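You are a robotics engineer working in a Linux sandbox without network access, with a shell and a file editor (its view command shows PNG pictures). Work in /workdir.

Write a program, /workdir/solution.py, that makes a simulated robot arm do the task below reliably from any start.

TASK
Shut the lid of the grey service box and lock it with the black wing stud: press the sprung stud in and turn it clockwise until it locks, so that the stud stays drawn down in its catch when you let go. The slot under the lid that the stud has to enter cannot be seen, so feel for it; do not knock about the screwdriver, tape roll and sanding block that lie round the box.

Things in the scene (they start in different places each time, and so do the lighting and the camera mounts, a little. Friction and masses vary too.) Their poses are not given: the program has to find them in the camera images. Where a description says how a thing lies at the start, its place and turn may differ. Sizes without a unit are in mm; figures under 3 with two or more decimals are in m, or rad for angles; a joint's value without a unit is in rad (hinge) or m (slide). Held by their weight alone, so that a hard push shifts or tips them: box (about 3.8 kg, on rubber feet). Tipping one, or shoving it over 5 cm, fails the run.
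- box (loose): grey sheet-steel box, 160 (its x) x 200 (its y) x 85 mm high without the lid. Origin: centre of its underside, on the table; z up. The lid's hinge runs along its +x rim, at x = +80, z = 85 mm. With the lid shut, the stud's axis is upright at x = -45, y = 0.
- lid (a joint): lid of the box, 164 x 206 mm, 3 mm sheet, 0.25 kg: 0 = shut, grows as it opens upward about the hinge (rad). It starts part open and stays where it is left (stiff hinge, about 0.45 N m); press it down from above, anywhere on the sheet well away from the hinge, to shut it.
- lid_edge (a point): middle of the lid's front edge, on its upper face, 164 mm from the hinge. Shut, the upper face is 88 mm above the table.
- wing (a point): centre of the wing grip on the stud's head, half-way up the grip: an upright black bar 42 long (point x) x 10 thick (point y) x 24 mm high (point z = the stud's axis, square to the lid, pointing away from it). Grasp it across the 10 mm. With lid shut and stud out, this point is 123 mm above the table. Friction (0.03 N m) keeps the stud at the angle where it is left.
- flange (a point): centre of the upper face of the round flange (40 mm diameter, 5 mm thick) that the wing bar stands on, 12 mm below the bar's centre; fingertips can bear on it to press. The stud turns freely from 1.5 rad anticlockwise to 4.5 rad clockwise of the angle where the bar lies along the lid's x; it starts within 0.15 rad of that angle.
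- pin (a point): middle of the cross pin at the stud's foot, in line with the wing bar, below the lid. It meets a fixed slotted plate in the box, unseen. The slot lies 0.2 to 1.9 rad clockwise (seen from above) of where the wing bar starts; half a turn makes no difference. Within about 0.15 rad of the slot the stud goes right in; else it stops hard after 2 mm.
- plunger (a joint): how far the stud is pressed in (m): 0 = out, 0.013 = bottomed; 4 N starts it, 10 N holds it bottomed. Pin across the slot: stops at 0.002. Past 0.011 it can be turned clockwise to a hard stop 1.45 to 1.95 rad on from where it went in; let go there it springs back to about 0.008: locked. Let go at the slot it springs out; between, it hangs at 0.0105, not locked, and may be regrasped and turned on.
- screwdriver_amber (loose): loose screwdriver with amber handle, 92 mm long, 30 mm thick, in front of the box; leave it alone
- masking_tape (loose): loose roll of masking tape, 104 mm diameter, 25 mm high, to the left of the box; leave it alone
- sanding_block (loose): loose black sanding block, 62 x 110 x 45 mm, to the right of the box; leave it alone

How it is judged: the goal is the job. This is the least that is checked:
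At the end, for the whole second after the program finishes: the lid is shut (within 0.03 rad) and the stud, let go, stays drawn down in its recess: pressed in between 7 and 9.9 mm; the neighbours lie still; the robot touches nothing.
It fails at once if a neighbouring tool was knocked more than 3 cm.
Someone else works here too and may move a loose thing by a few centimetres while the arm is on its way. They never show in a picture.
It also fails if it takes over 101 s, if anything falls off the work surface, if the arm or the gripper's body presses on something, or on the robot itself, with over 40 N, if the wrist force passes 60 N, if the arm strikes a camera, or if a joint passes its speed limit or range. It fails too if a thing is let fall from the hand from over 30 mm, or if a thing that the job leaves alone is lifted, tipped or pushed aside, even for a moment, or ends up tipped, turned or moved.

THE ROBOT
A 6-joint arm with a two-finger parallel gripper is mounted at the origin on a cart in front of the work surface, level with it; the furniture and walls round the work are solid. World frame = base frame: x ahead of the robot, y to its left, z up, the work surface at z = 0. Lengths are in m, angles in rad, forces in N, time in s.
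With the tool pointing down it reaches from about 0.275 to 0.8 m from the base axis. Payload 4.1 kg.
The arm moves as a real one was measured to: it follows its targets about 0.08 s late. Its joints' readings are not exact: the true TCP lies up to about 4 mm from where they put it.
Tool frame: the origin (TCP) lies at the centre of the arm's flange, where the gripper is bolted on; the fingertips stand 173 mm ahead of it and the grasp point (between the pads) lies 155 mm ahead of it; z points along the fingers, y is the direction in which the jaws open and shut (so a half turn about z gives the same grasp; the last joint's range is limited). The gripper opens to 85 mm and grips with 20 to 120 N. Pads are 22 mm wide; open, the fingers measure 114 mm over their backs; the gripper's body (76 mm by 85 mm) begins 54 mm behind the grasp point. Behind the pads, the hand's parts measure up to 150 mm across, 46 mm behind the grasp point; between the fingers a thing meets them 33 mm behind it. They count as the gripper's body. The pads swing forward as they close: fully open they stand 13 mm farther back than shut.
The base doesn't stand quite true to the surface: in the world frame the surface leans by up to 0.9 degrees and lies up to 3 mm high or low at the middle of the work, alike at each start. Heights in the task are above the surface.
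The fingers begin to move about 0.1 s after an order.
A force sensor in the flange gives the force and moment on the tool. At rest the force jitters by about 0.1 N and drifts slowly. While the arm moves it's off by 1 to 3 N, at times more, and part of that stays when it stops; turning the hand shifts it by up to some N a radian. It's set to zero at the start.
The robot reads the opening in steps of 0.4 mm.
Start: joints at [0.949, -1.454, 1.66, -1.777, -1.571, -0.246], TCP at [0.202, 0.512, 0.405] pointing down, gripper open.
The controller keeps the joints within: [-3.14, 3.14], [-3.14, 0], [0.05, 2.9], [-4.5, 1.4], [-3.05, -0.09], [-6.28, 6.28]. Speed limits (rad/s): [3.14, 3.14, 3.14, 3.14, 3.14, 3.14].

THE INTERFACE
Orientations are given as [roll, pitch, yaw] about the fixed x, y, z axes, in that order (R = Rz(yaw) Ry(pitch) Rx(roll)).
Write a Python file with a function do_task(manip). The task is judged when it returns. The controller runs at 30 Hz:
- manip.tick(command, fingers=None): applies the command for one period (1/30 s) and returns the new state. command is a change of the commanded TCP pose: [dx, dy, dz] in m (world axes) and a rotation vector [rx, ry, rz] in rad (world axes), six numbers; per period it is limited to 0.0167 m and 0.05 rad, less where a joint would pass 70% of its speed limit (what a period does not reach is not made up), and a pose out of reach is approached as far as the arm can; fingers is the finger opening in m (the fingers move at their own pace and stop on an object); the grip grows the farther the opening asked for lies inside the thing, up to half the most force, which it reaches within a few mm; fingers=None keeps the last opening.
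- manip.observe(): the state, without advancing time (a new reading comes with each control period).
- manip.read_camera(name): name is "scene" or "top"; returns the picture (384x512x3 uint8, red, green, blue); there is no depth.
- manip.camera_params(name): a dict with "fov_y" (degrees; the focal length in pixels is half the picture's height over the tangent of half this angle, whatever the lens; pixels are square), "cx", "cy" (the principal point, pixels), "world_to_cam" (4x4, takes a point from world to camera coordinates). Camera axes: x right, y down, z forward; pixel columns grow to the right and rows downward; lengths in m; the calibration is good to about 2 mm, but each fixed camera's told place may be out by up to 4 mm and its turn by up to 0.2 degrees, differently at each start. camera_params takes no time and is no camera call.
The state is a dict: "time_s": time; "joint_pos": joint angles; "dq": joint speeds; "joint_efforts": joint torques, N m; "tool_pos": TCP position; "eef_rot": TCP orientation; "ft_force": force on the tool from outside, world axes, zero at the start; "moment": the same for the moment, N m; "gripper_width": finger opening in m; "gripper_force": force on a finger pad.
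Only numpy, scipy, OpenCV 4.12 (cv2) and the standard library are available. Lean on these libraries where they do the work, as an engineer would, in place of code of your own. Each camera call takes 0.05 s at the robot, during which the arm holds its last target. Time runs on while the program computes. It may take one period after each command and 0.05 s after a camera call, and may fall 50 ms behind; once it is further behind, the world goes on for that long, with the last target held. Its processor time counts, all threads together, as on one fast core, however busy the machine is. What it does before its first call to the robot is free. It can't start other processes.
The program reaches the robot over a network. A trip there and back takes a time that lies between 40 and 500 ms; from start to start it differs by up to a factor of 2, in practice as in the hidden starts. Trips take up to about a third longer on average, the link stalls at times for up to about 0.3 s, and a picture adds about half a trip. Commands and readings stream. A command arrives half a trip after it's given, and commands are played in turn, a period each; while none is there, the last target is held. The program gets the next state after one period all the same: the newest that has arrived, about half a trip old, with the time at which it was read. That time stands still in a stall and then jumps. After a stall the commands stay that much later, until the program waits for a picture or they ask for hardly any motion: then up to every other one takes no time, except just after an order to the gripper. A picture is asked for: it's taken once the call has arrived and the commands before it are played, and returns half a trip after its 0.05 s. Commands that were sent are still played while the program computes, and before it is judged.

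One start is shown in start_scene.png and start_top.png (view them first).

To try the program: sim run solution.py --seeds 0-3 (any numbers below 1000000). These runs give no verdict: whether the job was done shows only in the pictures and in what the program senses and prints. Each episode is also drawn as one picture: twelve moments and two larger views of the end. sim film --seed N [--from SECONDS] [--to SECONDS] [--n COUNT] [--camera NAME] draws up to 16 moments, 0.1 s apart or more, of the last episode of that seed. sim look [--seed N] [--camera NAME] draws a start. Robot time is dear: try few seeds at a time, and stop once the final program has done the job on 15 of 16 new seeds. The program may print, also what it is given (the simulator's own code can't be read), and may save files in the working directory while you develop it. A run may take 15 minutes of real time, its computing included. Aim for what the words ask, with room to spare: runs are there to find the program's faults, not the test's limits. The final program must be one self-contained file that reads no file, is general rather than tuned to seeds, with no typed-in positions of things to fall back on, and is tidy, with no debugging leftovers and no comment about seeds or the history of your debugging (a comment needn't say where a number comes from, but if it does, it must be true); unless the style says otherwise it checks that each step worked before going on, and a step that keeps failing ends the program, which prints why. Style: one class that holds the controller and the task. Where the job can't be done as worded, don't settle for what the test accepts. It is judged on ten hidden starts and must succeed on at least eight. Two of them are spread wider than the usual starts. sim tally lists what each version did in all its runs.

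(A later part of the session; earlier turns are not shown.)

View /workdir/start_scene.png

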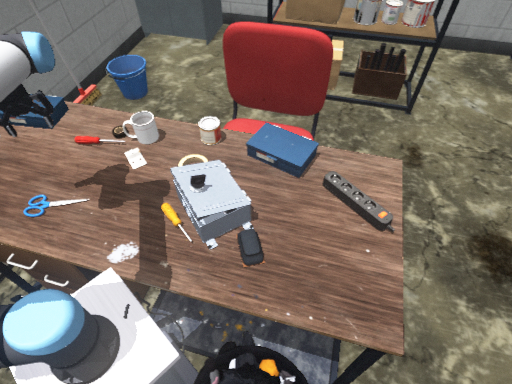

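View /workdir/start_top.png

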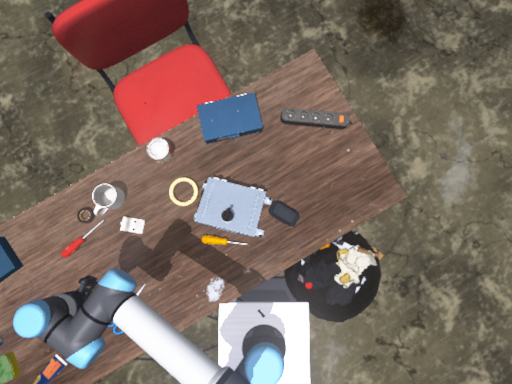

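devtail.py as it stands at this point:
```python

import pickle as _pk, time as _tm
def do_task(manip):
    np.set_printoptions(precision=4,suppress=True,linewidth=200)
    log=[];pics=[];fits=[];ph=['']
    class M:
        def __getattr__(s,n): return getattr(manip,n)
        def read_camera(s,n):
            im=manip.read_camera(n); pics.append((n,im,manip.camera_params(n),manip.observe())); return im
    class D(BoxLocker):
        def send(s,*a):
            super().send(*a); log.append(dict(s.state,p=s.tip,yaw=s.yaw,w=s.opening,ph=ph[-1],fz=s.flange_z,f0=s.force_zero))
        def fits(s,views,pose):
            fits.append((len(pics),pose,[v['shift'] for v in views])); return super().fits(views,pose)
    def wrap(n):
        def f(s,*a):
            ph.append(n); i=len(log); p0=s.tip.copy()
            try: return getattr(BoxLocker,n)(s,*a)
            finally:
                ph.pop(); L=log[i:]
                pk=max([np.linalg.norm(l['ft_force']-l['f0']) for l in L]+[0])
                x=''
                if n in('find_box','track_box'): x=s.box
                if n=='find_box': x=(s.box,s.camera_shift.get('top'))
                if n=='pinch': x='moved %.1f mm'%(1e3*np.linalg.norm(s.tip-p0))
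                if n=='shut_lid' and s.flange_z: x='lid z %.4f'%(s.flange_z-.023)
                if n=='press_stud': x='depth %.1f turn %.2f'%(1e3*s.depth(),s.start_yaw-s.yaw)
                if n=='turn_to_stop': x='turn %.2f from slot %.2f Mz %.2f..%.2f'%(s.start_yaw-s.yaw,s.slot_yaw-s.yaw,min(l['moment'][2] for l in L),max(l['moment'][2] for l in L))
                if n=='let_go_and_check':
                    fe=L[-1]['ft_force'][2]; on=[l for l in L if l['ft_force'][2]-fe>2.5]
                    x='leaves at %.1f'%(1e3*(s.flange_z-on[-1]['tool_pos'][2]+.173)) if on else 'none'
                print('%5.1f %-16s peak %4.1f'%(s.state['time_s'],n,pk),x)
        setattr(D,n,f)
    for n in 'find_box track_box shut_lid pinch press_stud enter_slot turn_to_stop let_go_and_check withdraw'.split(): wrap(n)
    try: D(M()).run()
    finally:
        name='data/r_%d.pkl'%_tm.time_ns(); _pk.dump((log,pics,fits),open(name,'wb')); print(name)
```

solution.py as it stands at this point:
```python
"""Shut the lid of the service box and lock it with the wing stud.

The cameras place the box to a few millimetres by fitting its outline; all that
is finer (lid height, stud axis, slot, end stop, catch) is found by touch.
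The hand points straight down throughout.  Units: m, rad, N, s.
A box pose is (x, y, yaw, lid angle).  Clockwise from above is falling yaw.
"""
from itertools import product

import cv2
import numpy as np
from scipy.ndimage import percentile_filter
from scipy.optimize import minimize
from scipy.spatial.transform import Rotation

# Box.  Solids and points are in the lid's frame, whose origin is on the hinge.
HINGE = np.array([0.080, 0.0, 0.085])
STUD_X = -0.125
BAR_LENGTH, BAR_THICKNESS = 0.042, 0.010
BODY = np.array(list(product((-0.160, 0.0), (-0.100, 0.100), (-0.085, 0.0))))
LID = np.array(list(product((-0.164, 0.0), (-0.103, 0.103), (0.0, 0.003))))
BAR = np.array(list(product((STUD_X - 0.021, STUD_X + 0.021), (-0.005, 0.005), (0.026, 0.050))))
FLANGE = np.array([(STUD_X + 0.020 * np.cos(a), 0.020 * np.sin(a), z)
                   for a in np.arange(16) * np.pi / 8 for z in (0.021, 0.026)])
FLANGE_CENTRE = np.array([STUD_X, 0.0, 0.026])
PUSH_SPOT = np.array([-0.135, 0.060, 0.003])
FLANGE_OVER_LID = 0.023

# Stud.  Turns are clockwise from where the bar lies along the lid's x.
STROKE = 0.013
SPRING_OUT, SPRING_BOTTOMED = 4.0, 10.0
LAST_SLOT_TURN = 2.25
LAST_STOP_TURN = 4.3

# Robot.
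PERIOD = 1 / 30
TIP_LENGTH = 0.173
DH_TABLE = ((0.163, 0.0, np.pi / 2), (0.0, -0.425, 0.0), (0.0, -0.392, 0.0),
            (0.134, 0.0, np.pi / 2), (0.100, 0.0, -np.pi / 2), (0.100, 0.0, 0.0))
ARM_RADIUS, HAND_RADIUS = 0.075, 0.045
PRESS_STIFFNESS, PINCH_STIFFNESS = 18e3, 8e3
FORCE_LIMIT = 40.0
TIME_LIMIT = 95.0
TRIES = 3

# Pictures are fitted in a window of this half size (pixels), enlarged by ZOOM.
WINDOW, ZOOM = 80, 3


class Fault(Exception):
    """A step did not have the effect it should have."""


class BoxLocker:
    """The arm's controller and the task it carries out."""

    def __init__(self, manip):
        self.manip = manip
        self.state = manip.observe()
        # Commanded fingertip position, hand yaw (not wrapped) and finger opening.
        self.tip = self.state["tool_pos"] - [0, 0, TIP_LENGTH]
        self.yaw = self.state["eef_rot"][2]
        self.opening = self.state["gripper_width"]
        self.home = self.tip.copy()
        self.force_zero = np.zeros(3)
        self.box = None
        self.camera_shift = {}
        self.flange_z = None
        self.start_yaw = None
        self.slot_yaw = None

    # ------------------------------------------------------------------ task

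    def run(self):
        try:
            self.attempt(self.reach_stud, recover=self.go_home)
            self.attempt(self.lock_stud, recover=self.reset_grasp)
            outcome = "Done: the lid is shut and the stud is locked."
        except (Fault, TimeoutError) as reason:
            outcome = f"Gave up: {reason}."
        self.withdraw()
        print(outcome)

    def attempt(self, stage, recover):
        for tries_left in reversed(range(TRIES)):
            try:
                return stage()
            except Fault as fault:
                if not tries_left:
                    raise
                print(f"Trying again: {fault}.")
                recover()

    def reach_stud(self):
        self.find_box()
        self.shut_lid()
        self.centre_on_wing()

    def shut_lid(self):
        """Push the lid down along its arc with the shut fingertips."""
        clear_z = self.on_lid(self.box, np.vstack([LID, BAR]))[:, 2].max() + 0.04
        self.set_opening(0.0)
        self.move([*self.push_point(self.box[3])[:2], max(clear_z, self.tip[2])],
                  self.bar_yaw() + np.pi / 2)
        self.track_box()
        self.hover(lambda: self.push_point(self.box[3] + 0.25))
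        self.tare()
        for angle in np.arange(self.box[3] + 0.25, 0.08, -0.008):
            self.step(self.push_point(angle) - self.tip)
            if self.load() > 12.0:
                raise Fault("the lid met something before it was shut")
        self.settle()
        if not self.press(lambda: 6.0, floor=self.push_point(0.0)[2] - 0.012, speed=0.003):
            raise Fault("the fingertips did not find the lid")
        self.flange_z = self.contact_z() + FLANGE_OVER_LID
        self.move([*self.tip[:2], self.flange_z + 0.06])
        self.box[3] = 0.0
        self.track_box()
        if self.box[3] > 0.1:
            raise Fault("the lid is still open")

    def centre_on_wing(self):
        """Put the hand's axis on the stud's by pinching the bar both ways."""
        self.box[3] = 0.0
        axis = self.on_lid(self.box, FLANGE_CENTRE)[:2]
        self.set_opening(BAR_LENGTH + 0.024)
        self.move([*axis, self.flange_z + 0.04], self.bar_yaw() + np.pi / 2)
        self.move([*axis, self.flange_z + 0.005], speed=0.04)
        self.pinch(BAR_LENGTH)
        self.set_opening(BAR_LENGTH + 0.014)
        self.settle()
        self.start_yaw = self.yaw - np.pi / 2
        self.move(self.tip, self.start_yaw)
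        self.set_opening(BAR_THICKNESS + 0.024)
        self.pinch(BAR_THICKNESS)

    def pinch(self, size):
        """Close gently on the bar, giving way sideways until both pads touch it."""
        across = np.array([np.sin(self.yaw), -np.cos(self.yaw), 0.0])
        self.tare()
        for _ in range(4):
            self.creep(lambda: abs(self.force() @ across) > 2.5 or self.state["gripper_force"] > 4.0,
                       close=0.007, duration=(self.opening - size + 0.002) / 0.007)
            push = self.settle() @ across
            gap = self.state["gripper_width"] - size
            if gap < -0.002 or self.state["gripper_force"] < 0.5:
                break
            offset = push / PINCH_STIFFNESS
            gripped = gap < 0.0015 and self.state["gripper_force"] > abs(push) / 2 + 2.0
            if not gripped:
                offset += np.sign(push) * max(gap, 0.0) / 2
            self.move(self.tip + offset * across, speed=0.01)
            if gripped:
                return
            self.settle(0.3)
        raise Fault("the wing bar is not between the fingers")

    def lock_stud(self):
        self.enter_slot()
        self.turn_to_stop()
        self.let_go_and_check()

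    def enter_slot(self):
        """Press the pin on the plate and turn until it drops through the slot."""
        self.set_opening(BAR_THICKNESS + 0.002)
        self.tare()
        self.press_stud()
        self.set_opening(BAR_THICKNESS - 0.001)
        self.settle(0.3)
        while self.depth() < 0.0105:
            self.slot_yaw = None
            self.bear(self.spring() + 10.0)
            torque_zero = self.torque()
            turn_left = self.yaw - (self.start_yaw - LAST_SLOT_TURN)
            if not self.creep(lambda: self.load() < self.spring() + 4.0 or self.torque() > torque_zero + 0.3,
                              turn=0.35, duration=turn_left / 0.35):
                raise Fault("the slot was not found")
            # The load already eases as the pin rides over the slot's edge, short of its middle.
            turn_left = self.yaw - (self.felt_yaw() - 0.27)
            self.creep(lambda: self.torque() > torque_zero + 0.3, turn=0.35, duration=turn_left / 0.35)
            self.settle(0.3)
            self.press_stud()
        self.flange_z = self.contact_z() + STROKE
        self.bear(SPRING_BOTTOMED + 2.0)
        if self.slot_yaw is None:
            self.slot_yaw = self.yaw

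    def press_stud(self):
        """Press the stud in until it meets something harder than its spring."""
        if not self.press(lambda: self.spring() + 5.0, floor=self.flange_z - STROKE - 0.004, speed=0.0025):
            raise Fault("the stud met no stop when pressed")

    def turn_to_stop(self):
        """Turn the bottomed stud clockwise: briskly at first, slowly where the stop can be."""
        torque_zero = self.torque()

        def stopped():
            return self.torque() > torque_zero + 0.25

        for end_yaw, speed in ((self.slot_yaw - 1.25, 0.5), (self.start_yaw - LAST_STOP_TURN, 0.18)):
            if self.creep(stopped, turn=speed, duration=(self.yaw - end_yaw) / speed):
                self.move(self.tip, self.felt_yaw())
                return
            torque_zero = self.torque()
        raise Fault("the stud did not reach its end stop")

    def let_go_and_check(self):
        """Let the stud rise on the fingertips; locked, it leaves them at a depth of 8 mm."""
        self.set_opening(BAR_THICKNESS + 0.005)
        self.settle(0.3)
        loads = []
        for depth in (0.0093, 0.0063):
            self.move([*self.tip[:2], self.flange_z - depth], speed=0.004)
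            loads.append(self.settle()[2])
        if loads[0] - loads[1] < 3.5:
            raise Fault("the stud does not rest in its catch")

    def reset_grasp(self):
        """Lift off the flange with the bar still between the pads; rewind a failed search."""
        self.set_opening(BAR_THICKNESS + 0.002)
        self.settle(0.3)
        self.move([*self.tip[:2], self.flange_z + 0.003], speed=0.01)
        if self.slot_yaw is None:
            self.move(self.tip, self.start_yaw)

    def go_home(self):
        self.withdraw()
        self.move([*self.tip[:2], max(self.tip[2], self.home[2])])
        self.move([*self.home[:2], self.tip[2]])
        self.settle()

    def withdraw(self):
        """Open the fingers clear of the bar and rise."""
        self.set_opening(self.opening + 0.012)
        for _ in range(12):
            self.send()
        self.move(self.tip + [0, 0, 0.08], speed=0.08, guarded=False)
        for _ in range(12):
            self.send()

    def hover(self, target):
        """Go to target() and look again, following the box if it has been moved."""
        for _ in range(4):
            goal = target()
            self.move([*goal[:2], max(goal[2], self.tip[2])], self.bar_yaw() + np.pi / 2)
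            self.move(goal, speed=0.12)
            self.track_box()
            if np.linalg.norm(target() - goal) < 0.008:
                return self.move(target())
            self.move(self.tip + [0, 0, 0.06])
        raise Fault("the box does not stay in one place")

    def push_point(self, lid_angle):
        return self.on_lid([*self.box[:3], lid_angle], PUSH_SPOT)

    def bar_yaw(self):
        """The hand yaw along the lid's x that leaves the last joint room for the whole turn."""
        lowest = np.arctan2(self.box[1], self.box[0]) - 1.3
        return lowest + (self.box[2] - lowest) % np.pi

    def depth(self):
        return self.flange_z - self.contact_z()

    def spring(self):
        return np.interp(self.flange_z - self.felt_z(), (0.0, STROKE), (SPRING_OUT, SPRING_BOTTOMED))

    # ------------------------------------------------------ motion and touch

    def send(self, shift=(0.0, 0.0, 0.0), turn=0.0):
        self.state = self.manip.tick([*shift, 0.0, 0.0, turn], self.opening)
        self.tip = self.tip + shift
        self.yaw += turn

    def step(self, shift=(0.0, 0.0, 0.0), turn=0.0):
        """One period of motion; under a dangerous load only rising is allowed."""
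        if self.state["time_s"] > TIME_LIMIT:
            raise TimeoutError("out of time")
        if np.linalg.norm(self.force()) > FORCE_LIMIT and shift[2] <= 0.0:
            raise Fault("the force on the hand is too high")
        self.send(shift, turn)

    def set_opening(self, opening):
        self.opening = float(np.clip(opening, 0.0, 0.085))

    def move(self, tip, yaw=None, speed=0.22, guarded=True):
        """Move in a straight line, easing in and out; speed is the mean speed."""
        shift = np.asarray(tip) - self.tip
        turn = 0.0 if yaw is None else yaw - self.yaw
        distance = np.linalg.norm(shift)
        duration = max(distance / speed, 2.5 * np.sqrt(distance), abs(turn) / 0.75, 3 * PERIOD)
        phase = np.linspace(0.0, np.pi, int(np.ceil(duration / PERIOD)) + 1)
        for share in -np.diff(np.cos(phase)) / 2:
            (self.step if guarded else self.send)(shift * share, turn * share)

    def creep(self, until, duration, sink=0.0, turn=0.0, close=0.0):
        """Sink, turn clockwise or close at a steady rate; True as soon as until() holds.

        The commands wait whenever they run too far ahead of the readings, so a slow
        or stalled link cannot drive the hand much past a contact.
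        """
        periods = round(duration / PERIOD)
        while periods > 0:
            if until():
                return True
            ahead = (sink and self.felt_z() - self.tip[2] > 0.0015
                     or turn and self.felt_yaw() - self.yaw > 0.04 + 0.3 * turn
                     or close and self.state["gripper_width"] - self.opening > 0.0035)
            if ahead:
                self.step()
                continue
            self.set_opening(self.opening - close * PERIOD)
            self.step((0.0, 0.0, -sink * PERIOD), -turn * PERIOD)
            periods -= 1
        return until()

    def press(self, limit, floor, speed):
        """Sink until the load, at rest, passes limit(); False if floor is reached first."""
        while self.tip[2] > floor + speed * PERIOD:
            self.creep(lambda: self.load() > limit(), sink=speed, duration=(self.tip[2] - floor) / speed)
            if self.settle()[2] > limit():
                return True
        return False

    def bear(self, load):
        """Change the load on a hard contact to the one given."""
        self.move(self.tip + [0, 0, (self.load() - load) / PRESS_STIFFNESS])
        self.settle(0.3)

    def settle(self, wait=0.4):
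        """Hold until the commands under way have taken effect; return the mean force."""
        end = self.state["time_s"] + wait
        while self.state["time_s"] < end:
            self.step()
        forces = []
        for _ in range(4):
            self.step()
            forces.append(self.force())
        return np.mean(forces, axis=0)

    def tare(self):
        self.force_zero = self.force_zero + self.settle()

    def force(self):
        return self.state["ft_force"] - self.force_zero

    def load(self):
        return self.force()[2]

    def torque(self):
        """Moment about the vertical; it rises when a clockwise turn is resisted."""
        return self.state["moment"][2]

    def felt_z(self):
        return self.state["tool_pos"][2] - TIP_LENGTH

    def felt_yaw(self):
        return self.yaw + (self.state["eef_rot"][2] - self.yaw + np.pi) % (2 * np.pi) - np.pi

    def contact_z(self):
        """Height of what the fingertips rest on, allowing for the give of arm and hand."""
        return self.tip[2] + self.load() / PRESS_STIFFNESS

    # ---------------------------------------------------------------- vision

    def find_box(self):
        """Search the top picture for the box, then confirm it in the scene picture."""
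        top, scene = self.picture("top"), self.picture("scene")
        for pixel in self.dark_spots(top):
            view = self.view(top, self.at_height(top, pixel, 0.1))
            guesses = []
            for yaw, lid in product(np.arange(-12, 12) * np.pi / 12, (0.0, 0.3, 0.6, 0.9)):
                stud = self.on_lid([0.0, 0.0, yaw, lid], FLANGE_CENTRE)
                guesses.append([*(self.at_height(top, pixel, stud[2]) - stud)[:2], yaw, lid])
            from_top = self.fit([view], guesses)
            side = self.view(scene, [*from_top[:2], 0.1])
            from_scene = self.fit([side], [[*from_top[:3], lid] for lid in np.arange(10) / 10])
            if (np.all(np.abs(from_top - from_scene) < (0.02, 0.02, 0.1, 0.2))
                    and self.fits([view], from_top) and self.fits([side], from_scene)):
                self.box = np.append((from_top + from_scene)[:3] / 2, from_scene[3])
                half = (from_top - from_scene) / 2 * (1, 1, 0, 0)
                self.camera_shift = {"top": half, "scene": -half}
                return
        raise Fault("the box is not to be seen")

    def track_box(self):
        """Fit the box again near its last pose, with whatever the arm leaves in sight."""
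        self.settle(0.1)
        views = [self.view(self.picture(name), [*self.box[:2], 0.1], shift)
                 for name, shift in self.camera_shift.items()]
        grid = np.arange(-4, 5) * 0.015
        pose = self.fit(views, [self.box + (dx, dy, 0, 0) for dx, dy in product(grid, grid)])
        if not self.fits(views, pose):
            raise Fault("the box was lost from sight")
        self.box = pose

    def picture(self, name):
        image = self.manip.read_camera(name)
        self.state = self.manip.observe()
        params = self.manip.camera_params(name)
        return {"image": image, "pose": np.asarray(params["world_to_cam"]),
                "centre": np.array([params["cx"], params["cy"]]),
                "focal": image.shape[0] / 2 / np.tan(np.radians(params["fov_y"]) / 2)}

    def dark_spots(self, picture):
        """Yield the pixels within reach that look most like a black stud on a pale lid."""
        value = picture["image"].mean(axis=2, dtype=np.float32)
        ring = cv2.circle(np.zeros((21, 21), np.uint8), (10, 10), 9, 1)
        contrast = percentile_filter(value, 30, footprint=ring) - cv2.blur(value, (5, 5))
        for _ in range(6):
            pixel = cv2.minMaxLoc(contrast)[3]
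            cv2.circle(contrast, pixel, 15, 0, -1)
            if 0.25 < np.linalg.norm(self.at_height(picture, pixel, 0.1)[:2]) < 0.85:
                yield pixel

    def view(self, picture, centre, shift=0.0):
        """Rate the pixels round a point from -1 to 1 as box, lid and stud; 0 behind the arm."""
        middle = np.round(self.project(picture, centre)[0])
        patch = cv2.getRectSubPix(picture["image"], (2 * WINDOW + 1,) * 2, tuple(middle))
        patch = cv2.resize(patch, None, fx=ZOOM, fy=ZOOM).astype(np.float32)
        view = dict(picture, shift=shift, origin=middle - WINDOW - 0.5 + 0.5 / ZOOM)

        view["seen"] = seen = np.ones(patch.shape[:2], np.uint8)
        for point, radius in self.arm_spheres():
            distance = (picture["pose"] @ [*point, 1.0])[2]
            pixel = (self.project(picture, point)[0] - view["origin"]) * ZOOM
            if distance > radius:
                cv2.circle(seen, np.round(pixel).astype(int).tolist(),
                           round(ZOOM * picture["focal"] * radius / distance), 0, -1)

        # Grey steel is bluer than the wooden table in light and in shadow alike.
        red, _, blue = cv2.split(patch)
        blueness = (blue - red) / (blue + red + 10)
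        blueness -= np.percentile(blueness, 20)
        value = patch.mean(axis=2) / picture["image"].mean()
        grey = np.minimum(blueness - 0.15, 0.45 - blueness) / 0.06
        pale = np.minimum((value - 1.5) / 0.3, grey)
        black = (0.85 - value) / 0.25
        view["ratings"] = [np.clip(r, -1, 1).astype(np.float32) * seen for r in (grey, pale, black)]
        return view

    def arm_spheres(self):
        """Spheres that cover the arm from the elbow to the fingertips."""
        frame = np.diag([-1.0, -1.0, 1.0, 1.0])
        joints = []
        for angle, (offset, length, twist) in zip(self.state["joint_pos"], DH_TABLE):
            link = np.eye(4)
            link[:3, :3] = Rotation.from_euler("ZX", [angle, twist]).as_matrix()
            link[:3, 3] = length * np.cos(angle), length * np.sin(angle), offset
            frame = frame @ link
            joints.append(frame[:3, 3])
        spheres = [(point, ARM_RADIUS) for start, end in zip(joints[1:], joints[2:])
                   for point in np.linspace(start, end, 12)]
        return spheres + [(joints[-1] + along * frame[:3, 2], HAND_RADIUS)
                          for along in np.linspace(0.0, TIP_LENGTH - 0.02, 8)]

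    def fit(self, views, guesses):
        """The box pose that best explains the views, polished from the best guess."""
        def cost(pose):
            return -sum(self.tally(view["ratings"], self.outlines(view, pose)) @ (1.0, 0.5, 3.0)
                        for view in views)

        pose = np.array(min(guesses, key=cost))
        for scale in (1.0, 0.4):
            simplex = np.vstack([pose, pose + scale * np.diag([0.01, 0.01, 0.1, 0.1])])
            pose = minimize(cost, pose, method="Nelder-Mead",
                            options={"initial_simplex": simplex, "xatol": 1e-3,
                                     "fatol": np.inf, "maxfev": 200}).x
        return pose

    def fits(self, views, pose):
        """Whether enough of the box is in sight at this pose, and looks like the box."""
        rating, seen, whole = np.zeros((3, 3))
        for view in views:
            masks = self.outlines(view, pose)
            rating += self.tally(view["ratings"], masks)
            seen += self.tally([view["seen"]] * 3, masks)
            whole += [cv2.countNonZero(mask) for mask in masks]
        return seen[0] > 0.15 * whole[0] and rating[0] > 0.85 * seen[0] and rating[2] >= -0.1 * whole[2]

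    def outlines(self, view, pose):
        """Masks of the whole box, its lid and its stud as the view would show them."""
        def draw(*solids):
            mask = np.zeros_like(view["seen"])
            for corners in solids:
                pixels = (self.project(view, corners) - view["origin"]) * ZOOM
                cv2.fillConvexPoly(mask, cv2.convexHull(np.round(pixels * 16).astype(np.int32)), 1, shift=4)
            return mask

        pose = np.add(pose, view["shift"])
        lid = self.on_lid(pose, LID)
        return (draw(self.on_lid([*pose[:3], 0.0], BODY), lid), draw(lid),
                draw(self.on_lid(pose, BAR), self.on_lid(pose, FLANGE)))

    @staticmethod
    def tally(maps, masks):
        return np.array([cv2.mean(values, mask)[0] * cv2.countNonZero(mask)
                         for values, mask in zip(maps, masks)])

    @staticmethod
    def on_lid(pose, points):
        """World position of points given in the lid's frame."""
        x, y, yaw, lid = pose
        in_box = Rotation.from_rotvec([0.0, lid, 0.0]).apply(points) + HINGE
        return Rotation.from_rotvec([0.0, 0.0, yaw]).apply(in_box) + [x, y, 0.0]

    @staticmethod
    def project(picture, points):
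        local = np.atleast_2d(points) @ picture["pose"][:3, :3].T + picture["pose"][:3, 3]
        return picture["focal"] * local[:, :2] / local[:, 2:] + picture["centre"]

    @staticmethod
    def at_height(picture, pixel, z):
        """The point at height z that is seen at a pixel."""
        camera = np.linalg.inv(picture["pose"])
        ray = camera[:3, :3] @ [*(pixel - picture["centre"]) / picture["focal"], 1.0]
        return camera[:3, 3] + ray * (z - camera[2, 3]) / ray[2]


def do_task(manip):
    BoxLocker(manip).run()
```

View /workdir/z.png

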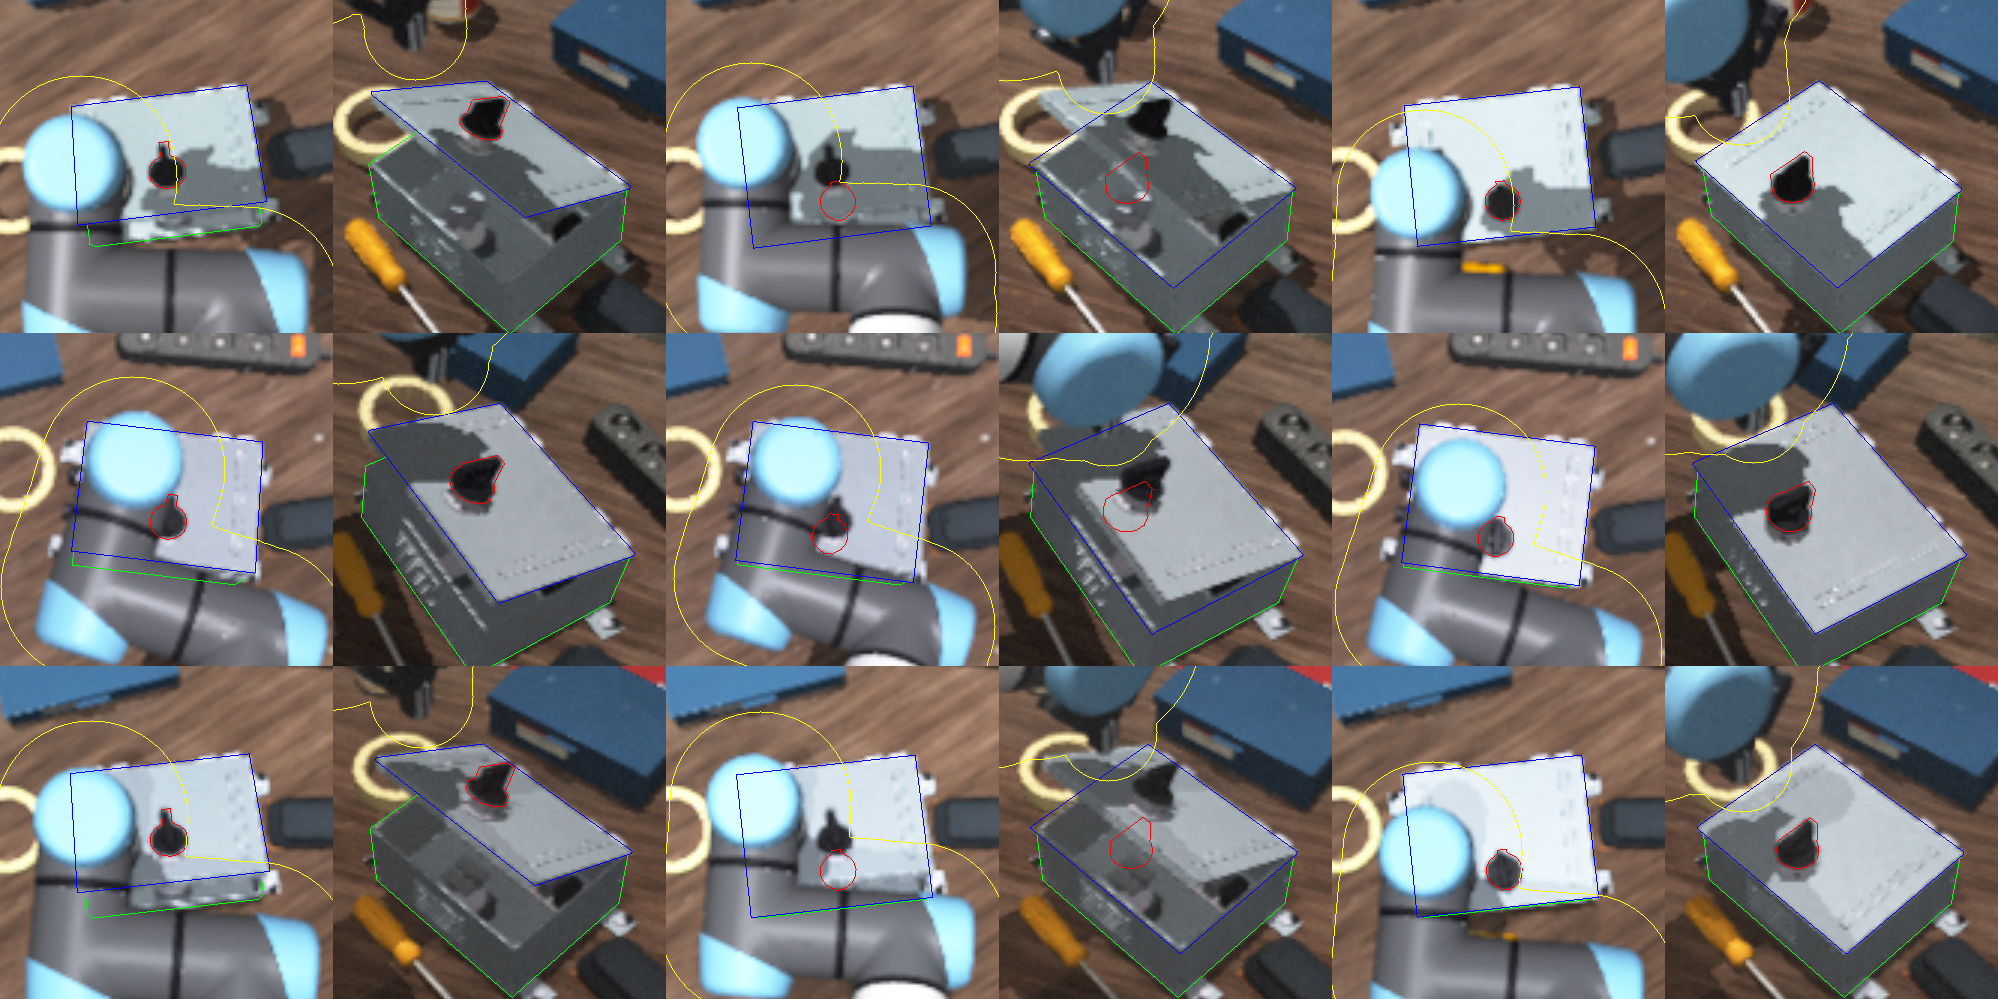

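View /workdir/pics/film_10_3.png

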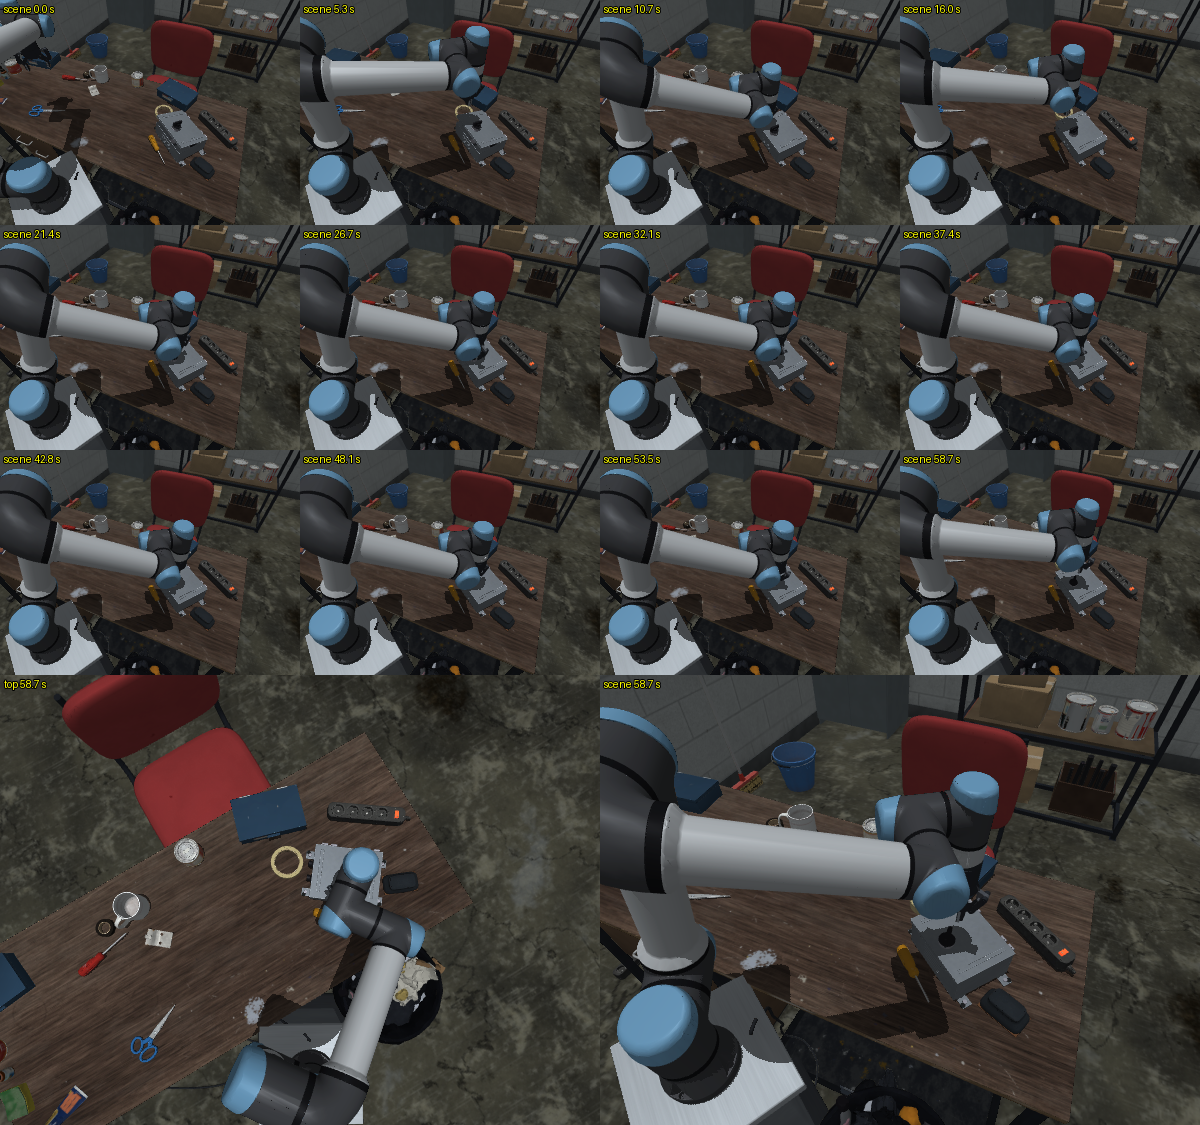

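```bash
cd /workdir; python3 - <<'E'
s=open('solution.py').read()
def rep(a,b,n=1):
    global s
    assert s.count(a)>=1,a
    s=s.replace(a,b)
rep('''PRESS_STIFFNESS, PINCH_STIFFNESS = 18e3, 8e3
''','''PRESS_STIFFNESS = 18e3  # load against commanded height
HAND_STIFFNESS = 35e3  # load against measured height
PINCH_STIFFNESS = 8e3  # sideways, on one finger
''')
rep('''            self.attempt(self.reach_stud, recover=self.go_home)
''','''            self.attempt(self.shut_lid, recover=self.go_home)
            self.attempt(self.centre_on_wing, recover=self.look_again)
''')
rep('''    def reach_stud(self):
        self.find_box()
        self.shut_lid()
        self.centre_on_wing()

''','')
rep('''        """Push the lid down along its arc with the shut fingertips."""
''','''        """Find the box and push its lid down along the arc with the shut fingertips."""
        self.find_box()
''')
rep('''        self.hover(lambda: self.push_point(self.box[3] + 0.25))
        self.tare()
        for angle in np.arange(self.box[3] + 0.25, 0.08, -0.008):''','''        self.hover_over_lid()
        self.tare()
        for angle in np.arange(self.box[3] + HOVER_ANGLE, 0.08, -0.008):''')
rep('''        self.settle()
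        if not self.press(lambda: 6.0''','''        self.catch_up()
        if not self.press(lambda: 6.0''')
rep('''FLANGE_OVER_LID = 0.023
''','''HOVER_ANGLE = 0.25
FLANGE_OVER_LID = 0.023
''')
a=s.index('    def hover(self');b=s.index('    def push_point')
s=s[:a]+s[b:]
rep('''    def centre_on_wing(self):''','''    def hover_over_lid(self):
        """Stop just short of the lid and look again, following the box if it has been moved."""
        for _ in range(4):
            goal = self.push_point(self.box[3] + HOVER_ANGLE)
            self.move([*goal[:2], max(goal[2], self.tip[2])], self.bar_yaw() + np.pi / 2)
            self.move(goal, speed=0.12)
            self.track_box()
            goal = self.push_point(self.box[3] + HOVER_ANGLE)
            if np.linalg.norm(goal - self.tip) < 0.01:
                return self.move(goal)
            self.move(self.tip + [0, 0, 0.05])
        raise Fault("the box does not stay in one place")

    def centre_on_wing(self):''')
rep('''        self.move([*axis, self.flange_z + 0.005], speed=0.04)
        self.pinch(BAR_LENGTH)
        self.set_opening(BAR_LENGTH + 0.014)
        self.settle()
''','''        self.move([*axis, self.flange_z + 0.024])
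        self.tare()
        if self.press(lambda: 5.0, floor=self.flange_z + 0.005, speed=0.006):
            raise Fault("a finger came down on the wing")
        self.pinch(BAR_LENGTH)
        self.set_opening(BAR_LENGTH + 0.014)
        self.catch_up()
''')
a=s.index('            gap = self.state');b=s.index('        raise Fault("the wing bar is not')
s=s[:a]+'''            gap = self.state["gripper_width"] - size
            gripped = self.state["gripper_force"] > abs(push) / 2 + 2.0
            if gripped and abs(gap) > 0.004:
                break
            offset = push / PINCH_STIFFNESS
            if not gripped and abs(push) > 1.0:
                offset += np.sign(push) * max(gap, 0.0) / 2
            self.move(self.tip + offset * across, speed=0.01)
            if gripped:
                return
            self.catch_up()
'''+s[b:]
rep('''        self.set_opening(BAR_THICKNESS - 0.001)
        self.settle(0.3)''','''        self.set_opening(BAR_THICKNESS - 0.001)
        self.catch_up()''')
rep('''            self.settle(0.3)
            self.press_stud()''','''            self.catch_up()
            self.press_stud()''')
rep('''        self.set_opening(BAR_THICKNESS + 0.005)
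        self.settle(0.3)
        loads = []
        for depth in (0.0093, 0.0063):''','''        self.set_opening(BAR_THICKNESS + 0.005)
        self.catch_up()
        loads = []
        for depth in (0.0094, 0.0066):''')
rep('''        self.settle(0.3)
        self.move([*self.tip[:2], self.flange_z + 0.003]''','''        self.catch_up()
        self.move([*self.tip[:2], self.flange_z + 0.003]''')
rep('''        self.move([*self.home[:2], self.tip[2]])
        self.settle()
''','''        self.move([*self.home[:2], self.tip[2]])
        self.catch_up()

    def look_again(self):
        self.withdraw()
        self.set_opening(0.0)
        self.move([*self.push_point(0.0)[:2], self.tip[2]], self.bar_yaw() + np.pi / 2)
        self.track_box()
''')
rep('''        for _ in range(12):
            self.send()
        self.move(self.tip + [0, 0, 0.08], speed=0.08, guarded=False)
        for _ in range(12):
            self.send()
''','''        self.catch_up()
        self.move(self.tip + [0, 0, 0.08], speed=0.08, guarded=False)
        self.catch_up()
''')
rep('''        return np.interp(self.flange_z - self.felt_z(), (0.0''','''        return np.interp(self.depth(), (0.0''')
a=s.index('        self.settle(0.3)\n\n    def settle');b=s.index('        forces = []')
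s=s[:a]+'''        self.catch_up()

    def catch_up(self):
        """Wait until every command sent has taken effect, however late the link is running."""
        for _ in range(4):
            self.send()
        self.manip.read_camera("top")  # returns only after the earlier commands have been played
        self.state = self.manip.observe()

    def settle(self):
        """Come to rest and return the mean force."""
        self.catch_up()
'''+s[b:]
rep('''allowing for the give of arm and hand."""
        return self.tip[2] + self.load() / PRESS_STIFFNESS''','''allowing for the give of the hand."""
        return self.felt_z() + self.load() / HAND_STIFFNESS''')
rep('''        self.settle(0.1)
''','''        for _ in range(4):
            self.step()
''')
rep('''        black = (0.85 - value) / 0.25
''','''        # The stud is darker than its surroundings, which a broad shadow is not.
        surroundings = cv2.morphologyEx(value, cv2.MORPH_CLOSE, np.ones((21 * ZOOM, 21 * ZOOM), np.uint8))
        black = np.minimum(0.85 - value, 0.65 - value / (surroundings + 0.01)) / 0.2
''')
open('solution.py','w').write(s)
d=open('devtail.py').read()
d=d.replace("fits.append((len(pics),pose,","fits.append((len(pics),pose.copy(),").replace("if n=='shut_lid' and","if n=='shut_lid' and").replace("track_box shut_lid","track_box centre_on_wing shut_lid")
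open('devtail.py','w').write(d)
E
grep -n "settle(0" solution.py
cat > offl.py <<'E'
import pickle,glob,numpy as np,cv2
from solution import *
np.set_printoptions(precision=4,suppress=True,linewidth=200)
st0=pickle.load(open(sorted(glob.glob('data/r_*'))[0],'rb'))[1][0][3]
class M:
    def __init__(s,p): s.p=list(p); s.c=s.p[0]
    def observe(s): return s.c[3]
    def read_camera(s,n): s.c=s.p.pop(0); assert s.c[0]==n; return s.c[1]
    def camera_params(s,n): return s.c[2]
    def tick(s,*a): return s.c[3]
class B(BoxLocker):
    def fits(s,views,pose):
        r,se,wh=np.zeros((3,3))
        for v in views:
            m=s.outlines(v,pose); r+=s.tally(v['ratings'],m); se+=s.tally([v['seen']]*3,m); wh+=[cv2.countNonZero(x) for x in m]
        v=views[-1]; im=v['image']; mid=np.round(s.project(v,[*pose[:2],.1])[0]); p=cv2.resize(cv2.getRectSubPix(im,(161,161),tuple(mid)),None,fx=3,fy=3).astype(float)
        ok=super().fits(views,pose)
        b=(p[...,2]-p[...,0])/(p[...,2]+p[...,0]+10)
        print('  ',pose,'rating',np.round(r/(se+1),2),'seen',np.round(se/wh,2),ok,'table',np.round(np.percentile(b,[20,60]),2),'centre %.2f'%np.median(b[200:280,200:280]),'max',np.percentile(p[200:280,200:280].max(2),80).round()); return ok
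if __name__=='__main__':
  for f in sorted(glob.glob('data/g_*')):
    d=pickle.load(open(f,'rb')); print(f)
    B(M([(n,d[n][0],d[n+'_p'],st0) for n in('top','scene')])).find_box()
  for f in sorted(glob.glob('data/r_*')):
    log,pics,fits=pickle.load(open(f,'rb')); print(f)
    pairs=[pics[i-1:i+1] for i,p in enumerate(pics) if p[0]=='scene']
    b=B(M(pairs[0])); b.find_box()
    for i,p in enumerate(pairs[1:]):
        b.manip=M(p)
        if i==len(pairs)-2: b.box[3]=0
        b.track_box()
E
python3 offl.py
```

```text
data/g_1799215192630820192.pkl
   [0.5187 0.0464 0.0817 0.5233] rating [0.99 0.79 0.59] seen [1. 1. 1.] True table [-0.21 -0.19] centre 0.06 max 222.0
   [0.513  0.0504 0.0827 0.5025] rating [0.99 0.69 0.46] seen [1. 1. 1.] True table [-0.22 -0.15] centre 0.04 max 227.0
data/g_1799215192638641965.pkl
   [0.4749 0.0918 0.7469 0.2186] rating [0.99 0.55 0.68] seen [1. 1. 1.] True table [-0.22 -0.2 ] centre 0.06 max 196.0
   [0.4788 0.0853 0.7567 0.2339] rating [0.99 0.75 0.64] seen [1. 1. 1.] True table [-0.25 -0.2 ] centre 0.03 max 208.0
data/g_1799215197346378709.pkl
   [ 0.6097 -0.12   -0.14    0.289 ] rating [0.98 0.8  0.51] seen [1. 1. 1.] True table [-0.19 -0.16] centre 0.06 max 217.0
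   [ 0.6097 -0.117  -0.136   0.2789] rating [0.98 0.79 0.62] seen [1. 1. 1.] True table [-0.21 -0.09] centre 0.03 max 216.0
data/g_1799215197600605088.pkl
   [ 0.573  -0.0906 -0.031   0.4607] rating [0.99 0.82 0.52] seen [1. 1. 1.] True table [-0.19 -0.17] centre 0.05 max 221.0
   [ 0.5696 -0.089  -0.0301  0.4679] rating [0.98 0.74 0.48] seen [1. 1. 1.] True table [-0.2  -0.09] centre 0.03 max 234.0
data/g_1799215207884524661.pkl
   [ 0.4955  0.1391 -0.3186  0.3409] rating [0.99 0.85 0.55] seen [1. 1. 1.] True table [-0.22 -0.2 ] centre 0.05 max 200.0
   [ 0.4981  0.1398 -0.3199  0.321 ] rating [0.98 0.79 0.6 ] seen [1. 1. 1.] True table [-0.25 -0.13] centre 0.03 max 223.0
data/g_1799215207998313285.pkl
   [0.5691 0.0213 0.0681 0.4983] rating [0.99 0.87 0.45] seen [1. 1. 1.] True table [-0.21 -0.18] centre 0.07 max 224.0
   [0.5705 0.0225 0.0848 0.5049] rating [0.99 0.76 0.39] seen [1. 1. 1.] True table [-0.24 -0.15] centre 0.03 max 228.0
data/r_1799216064713195891.pkl
   [ 0.6096 -0.1201 -0.1429  0.2896] rating [0.98 0.8  0.51] seen [1. 1. 1.] True table [-0.19 -0.16] centre 0.06 max 217.0
   [ 0.6095 -0.1168 -0.1358  0.2816] rating [0.98 0.79 0.61] seen [1. 1. 1.] True table [-0.21 -0.09] centre 0.03 max 216.0
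   [ 0.6095 -0.1177 -0.1349  0.2762] rating [0.98 0.46 0.79] seen [0.69 0.6  0.62] True table [-0.21 -0.04] centre 0.04 max 178.0
   [ 0.609  -0.1177 -0.1315  0.2872] rating [0.98 0.68 0.78] seen [0.62 0.52 0.62] True table [-0.21  0.  ] centre 0.03 max 189.0
   [ 0.6092 -0.1182 -0.1356 -0.0132] rating [0.98 0.59 0.79] seen [0.68 0.63 0.63] True table [-0.21  0.  ] centre 0.04 max 196.0
data/r_1799216071769060621.pkl
   [0.5187 0.0464 0.0817 0.5233] rating [0.99 0.79 0.59] seen [1. 1. 1.] True table [-0.21 -0.19] centre 0.06 max 222.0
   [0.5131 0.0505 0.0828 0.5021] rating [0.99 0.69 0.46] seen [1. 1. 1.] True table [-0.22 -0.15] centre 0.04 max 227.0
   [0.516  0.0485 0.099  0.5245] rating [0.98 0.19 0.56] seen [0.76 0.69 0.65] True table [-0.23 -0.12] centre 0.05 max 156.0
   [0.5158 0.0483 0.0986 0.5251] rating [ 0.98 -0.04  0.65] seen [0.7  0.59 0.65] True table [-0.22 -0.05] centre 0.05 max 115.0
   [ 0.5165  0.0483  0.0785 -0.0174] rating [0.99 0.41 0.6 ] seen [0.8  0.76 0.66] True table [-0.23 -0.02] centre 0.04 max 228.0
data/r_1799216074486051994.pkl
   [0.5693 0.0211 0.0696 0.494 ] rating [0.99 0.86 0.45] seen [1. 1. 1.] True table [-0.21 -0.18] centre 0.07 max 224.0
   [0.5707 0.0219 0.0792 0.5062] rating [0.99 0.75 0.38] seen [1. 1. 1.] True table [-0.24 -0.15] centre 0.03 max 228.0
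   [0.5701 0.0212 0.0839 0.5224] rating [0.99 0.56 0.55] seen [0.71 0.62 0.57] True table [-0.24 -0.13] centre 0.04 max 173.0
   [0.5701 0.0212 0.0839 0.5224] rating [0.99 0.56 0.61] seen [0.66 0.52 0.57] True table [-0.24 -0.02] centre 0.04 max 184.0
   [ 0.5698  0.0214  0.0724 -0.0075] rating [0.99 0.71 0.54] seen [0.73 0.69 0.59] True table [-0.23 -0.01] centre 0.04 max 213.0
```

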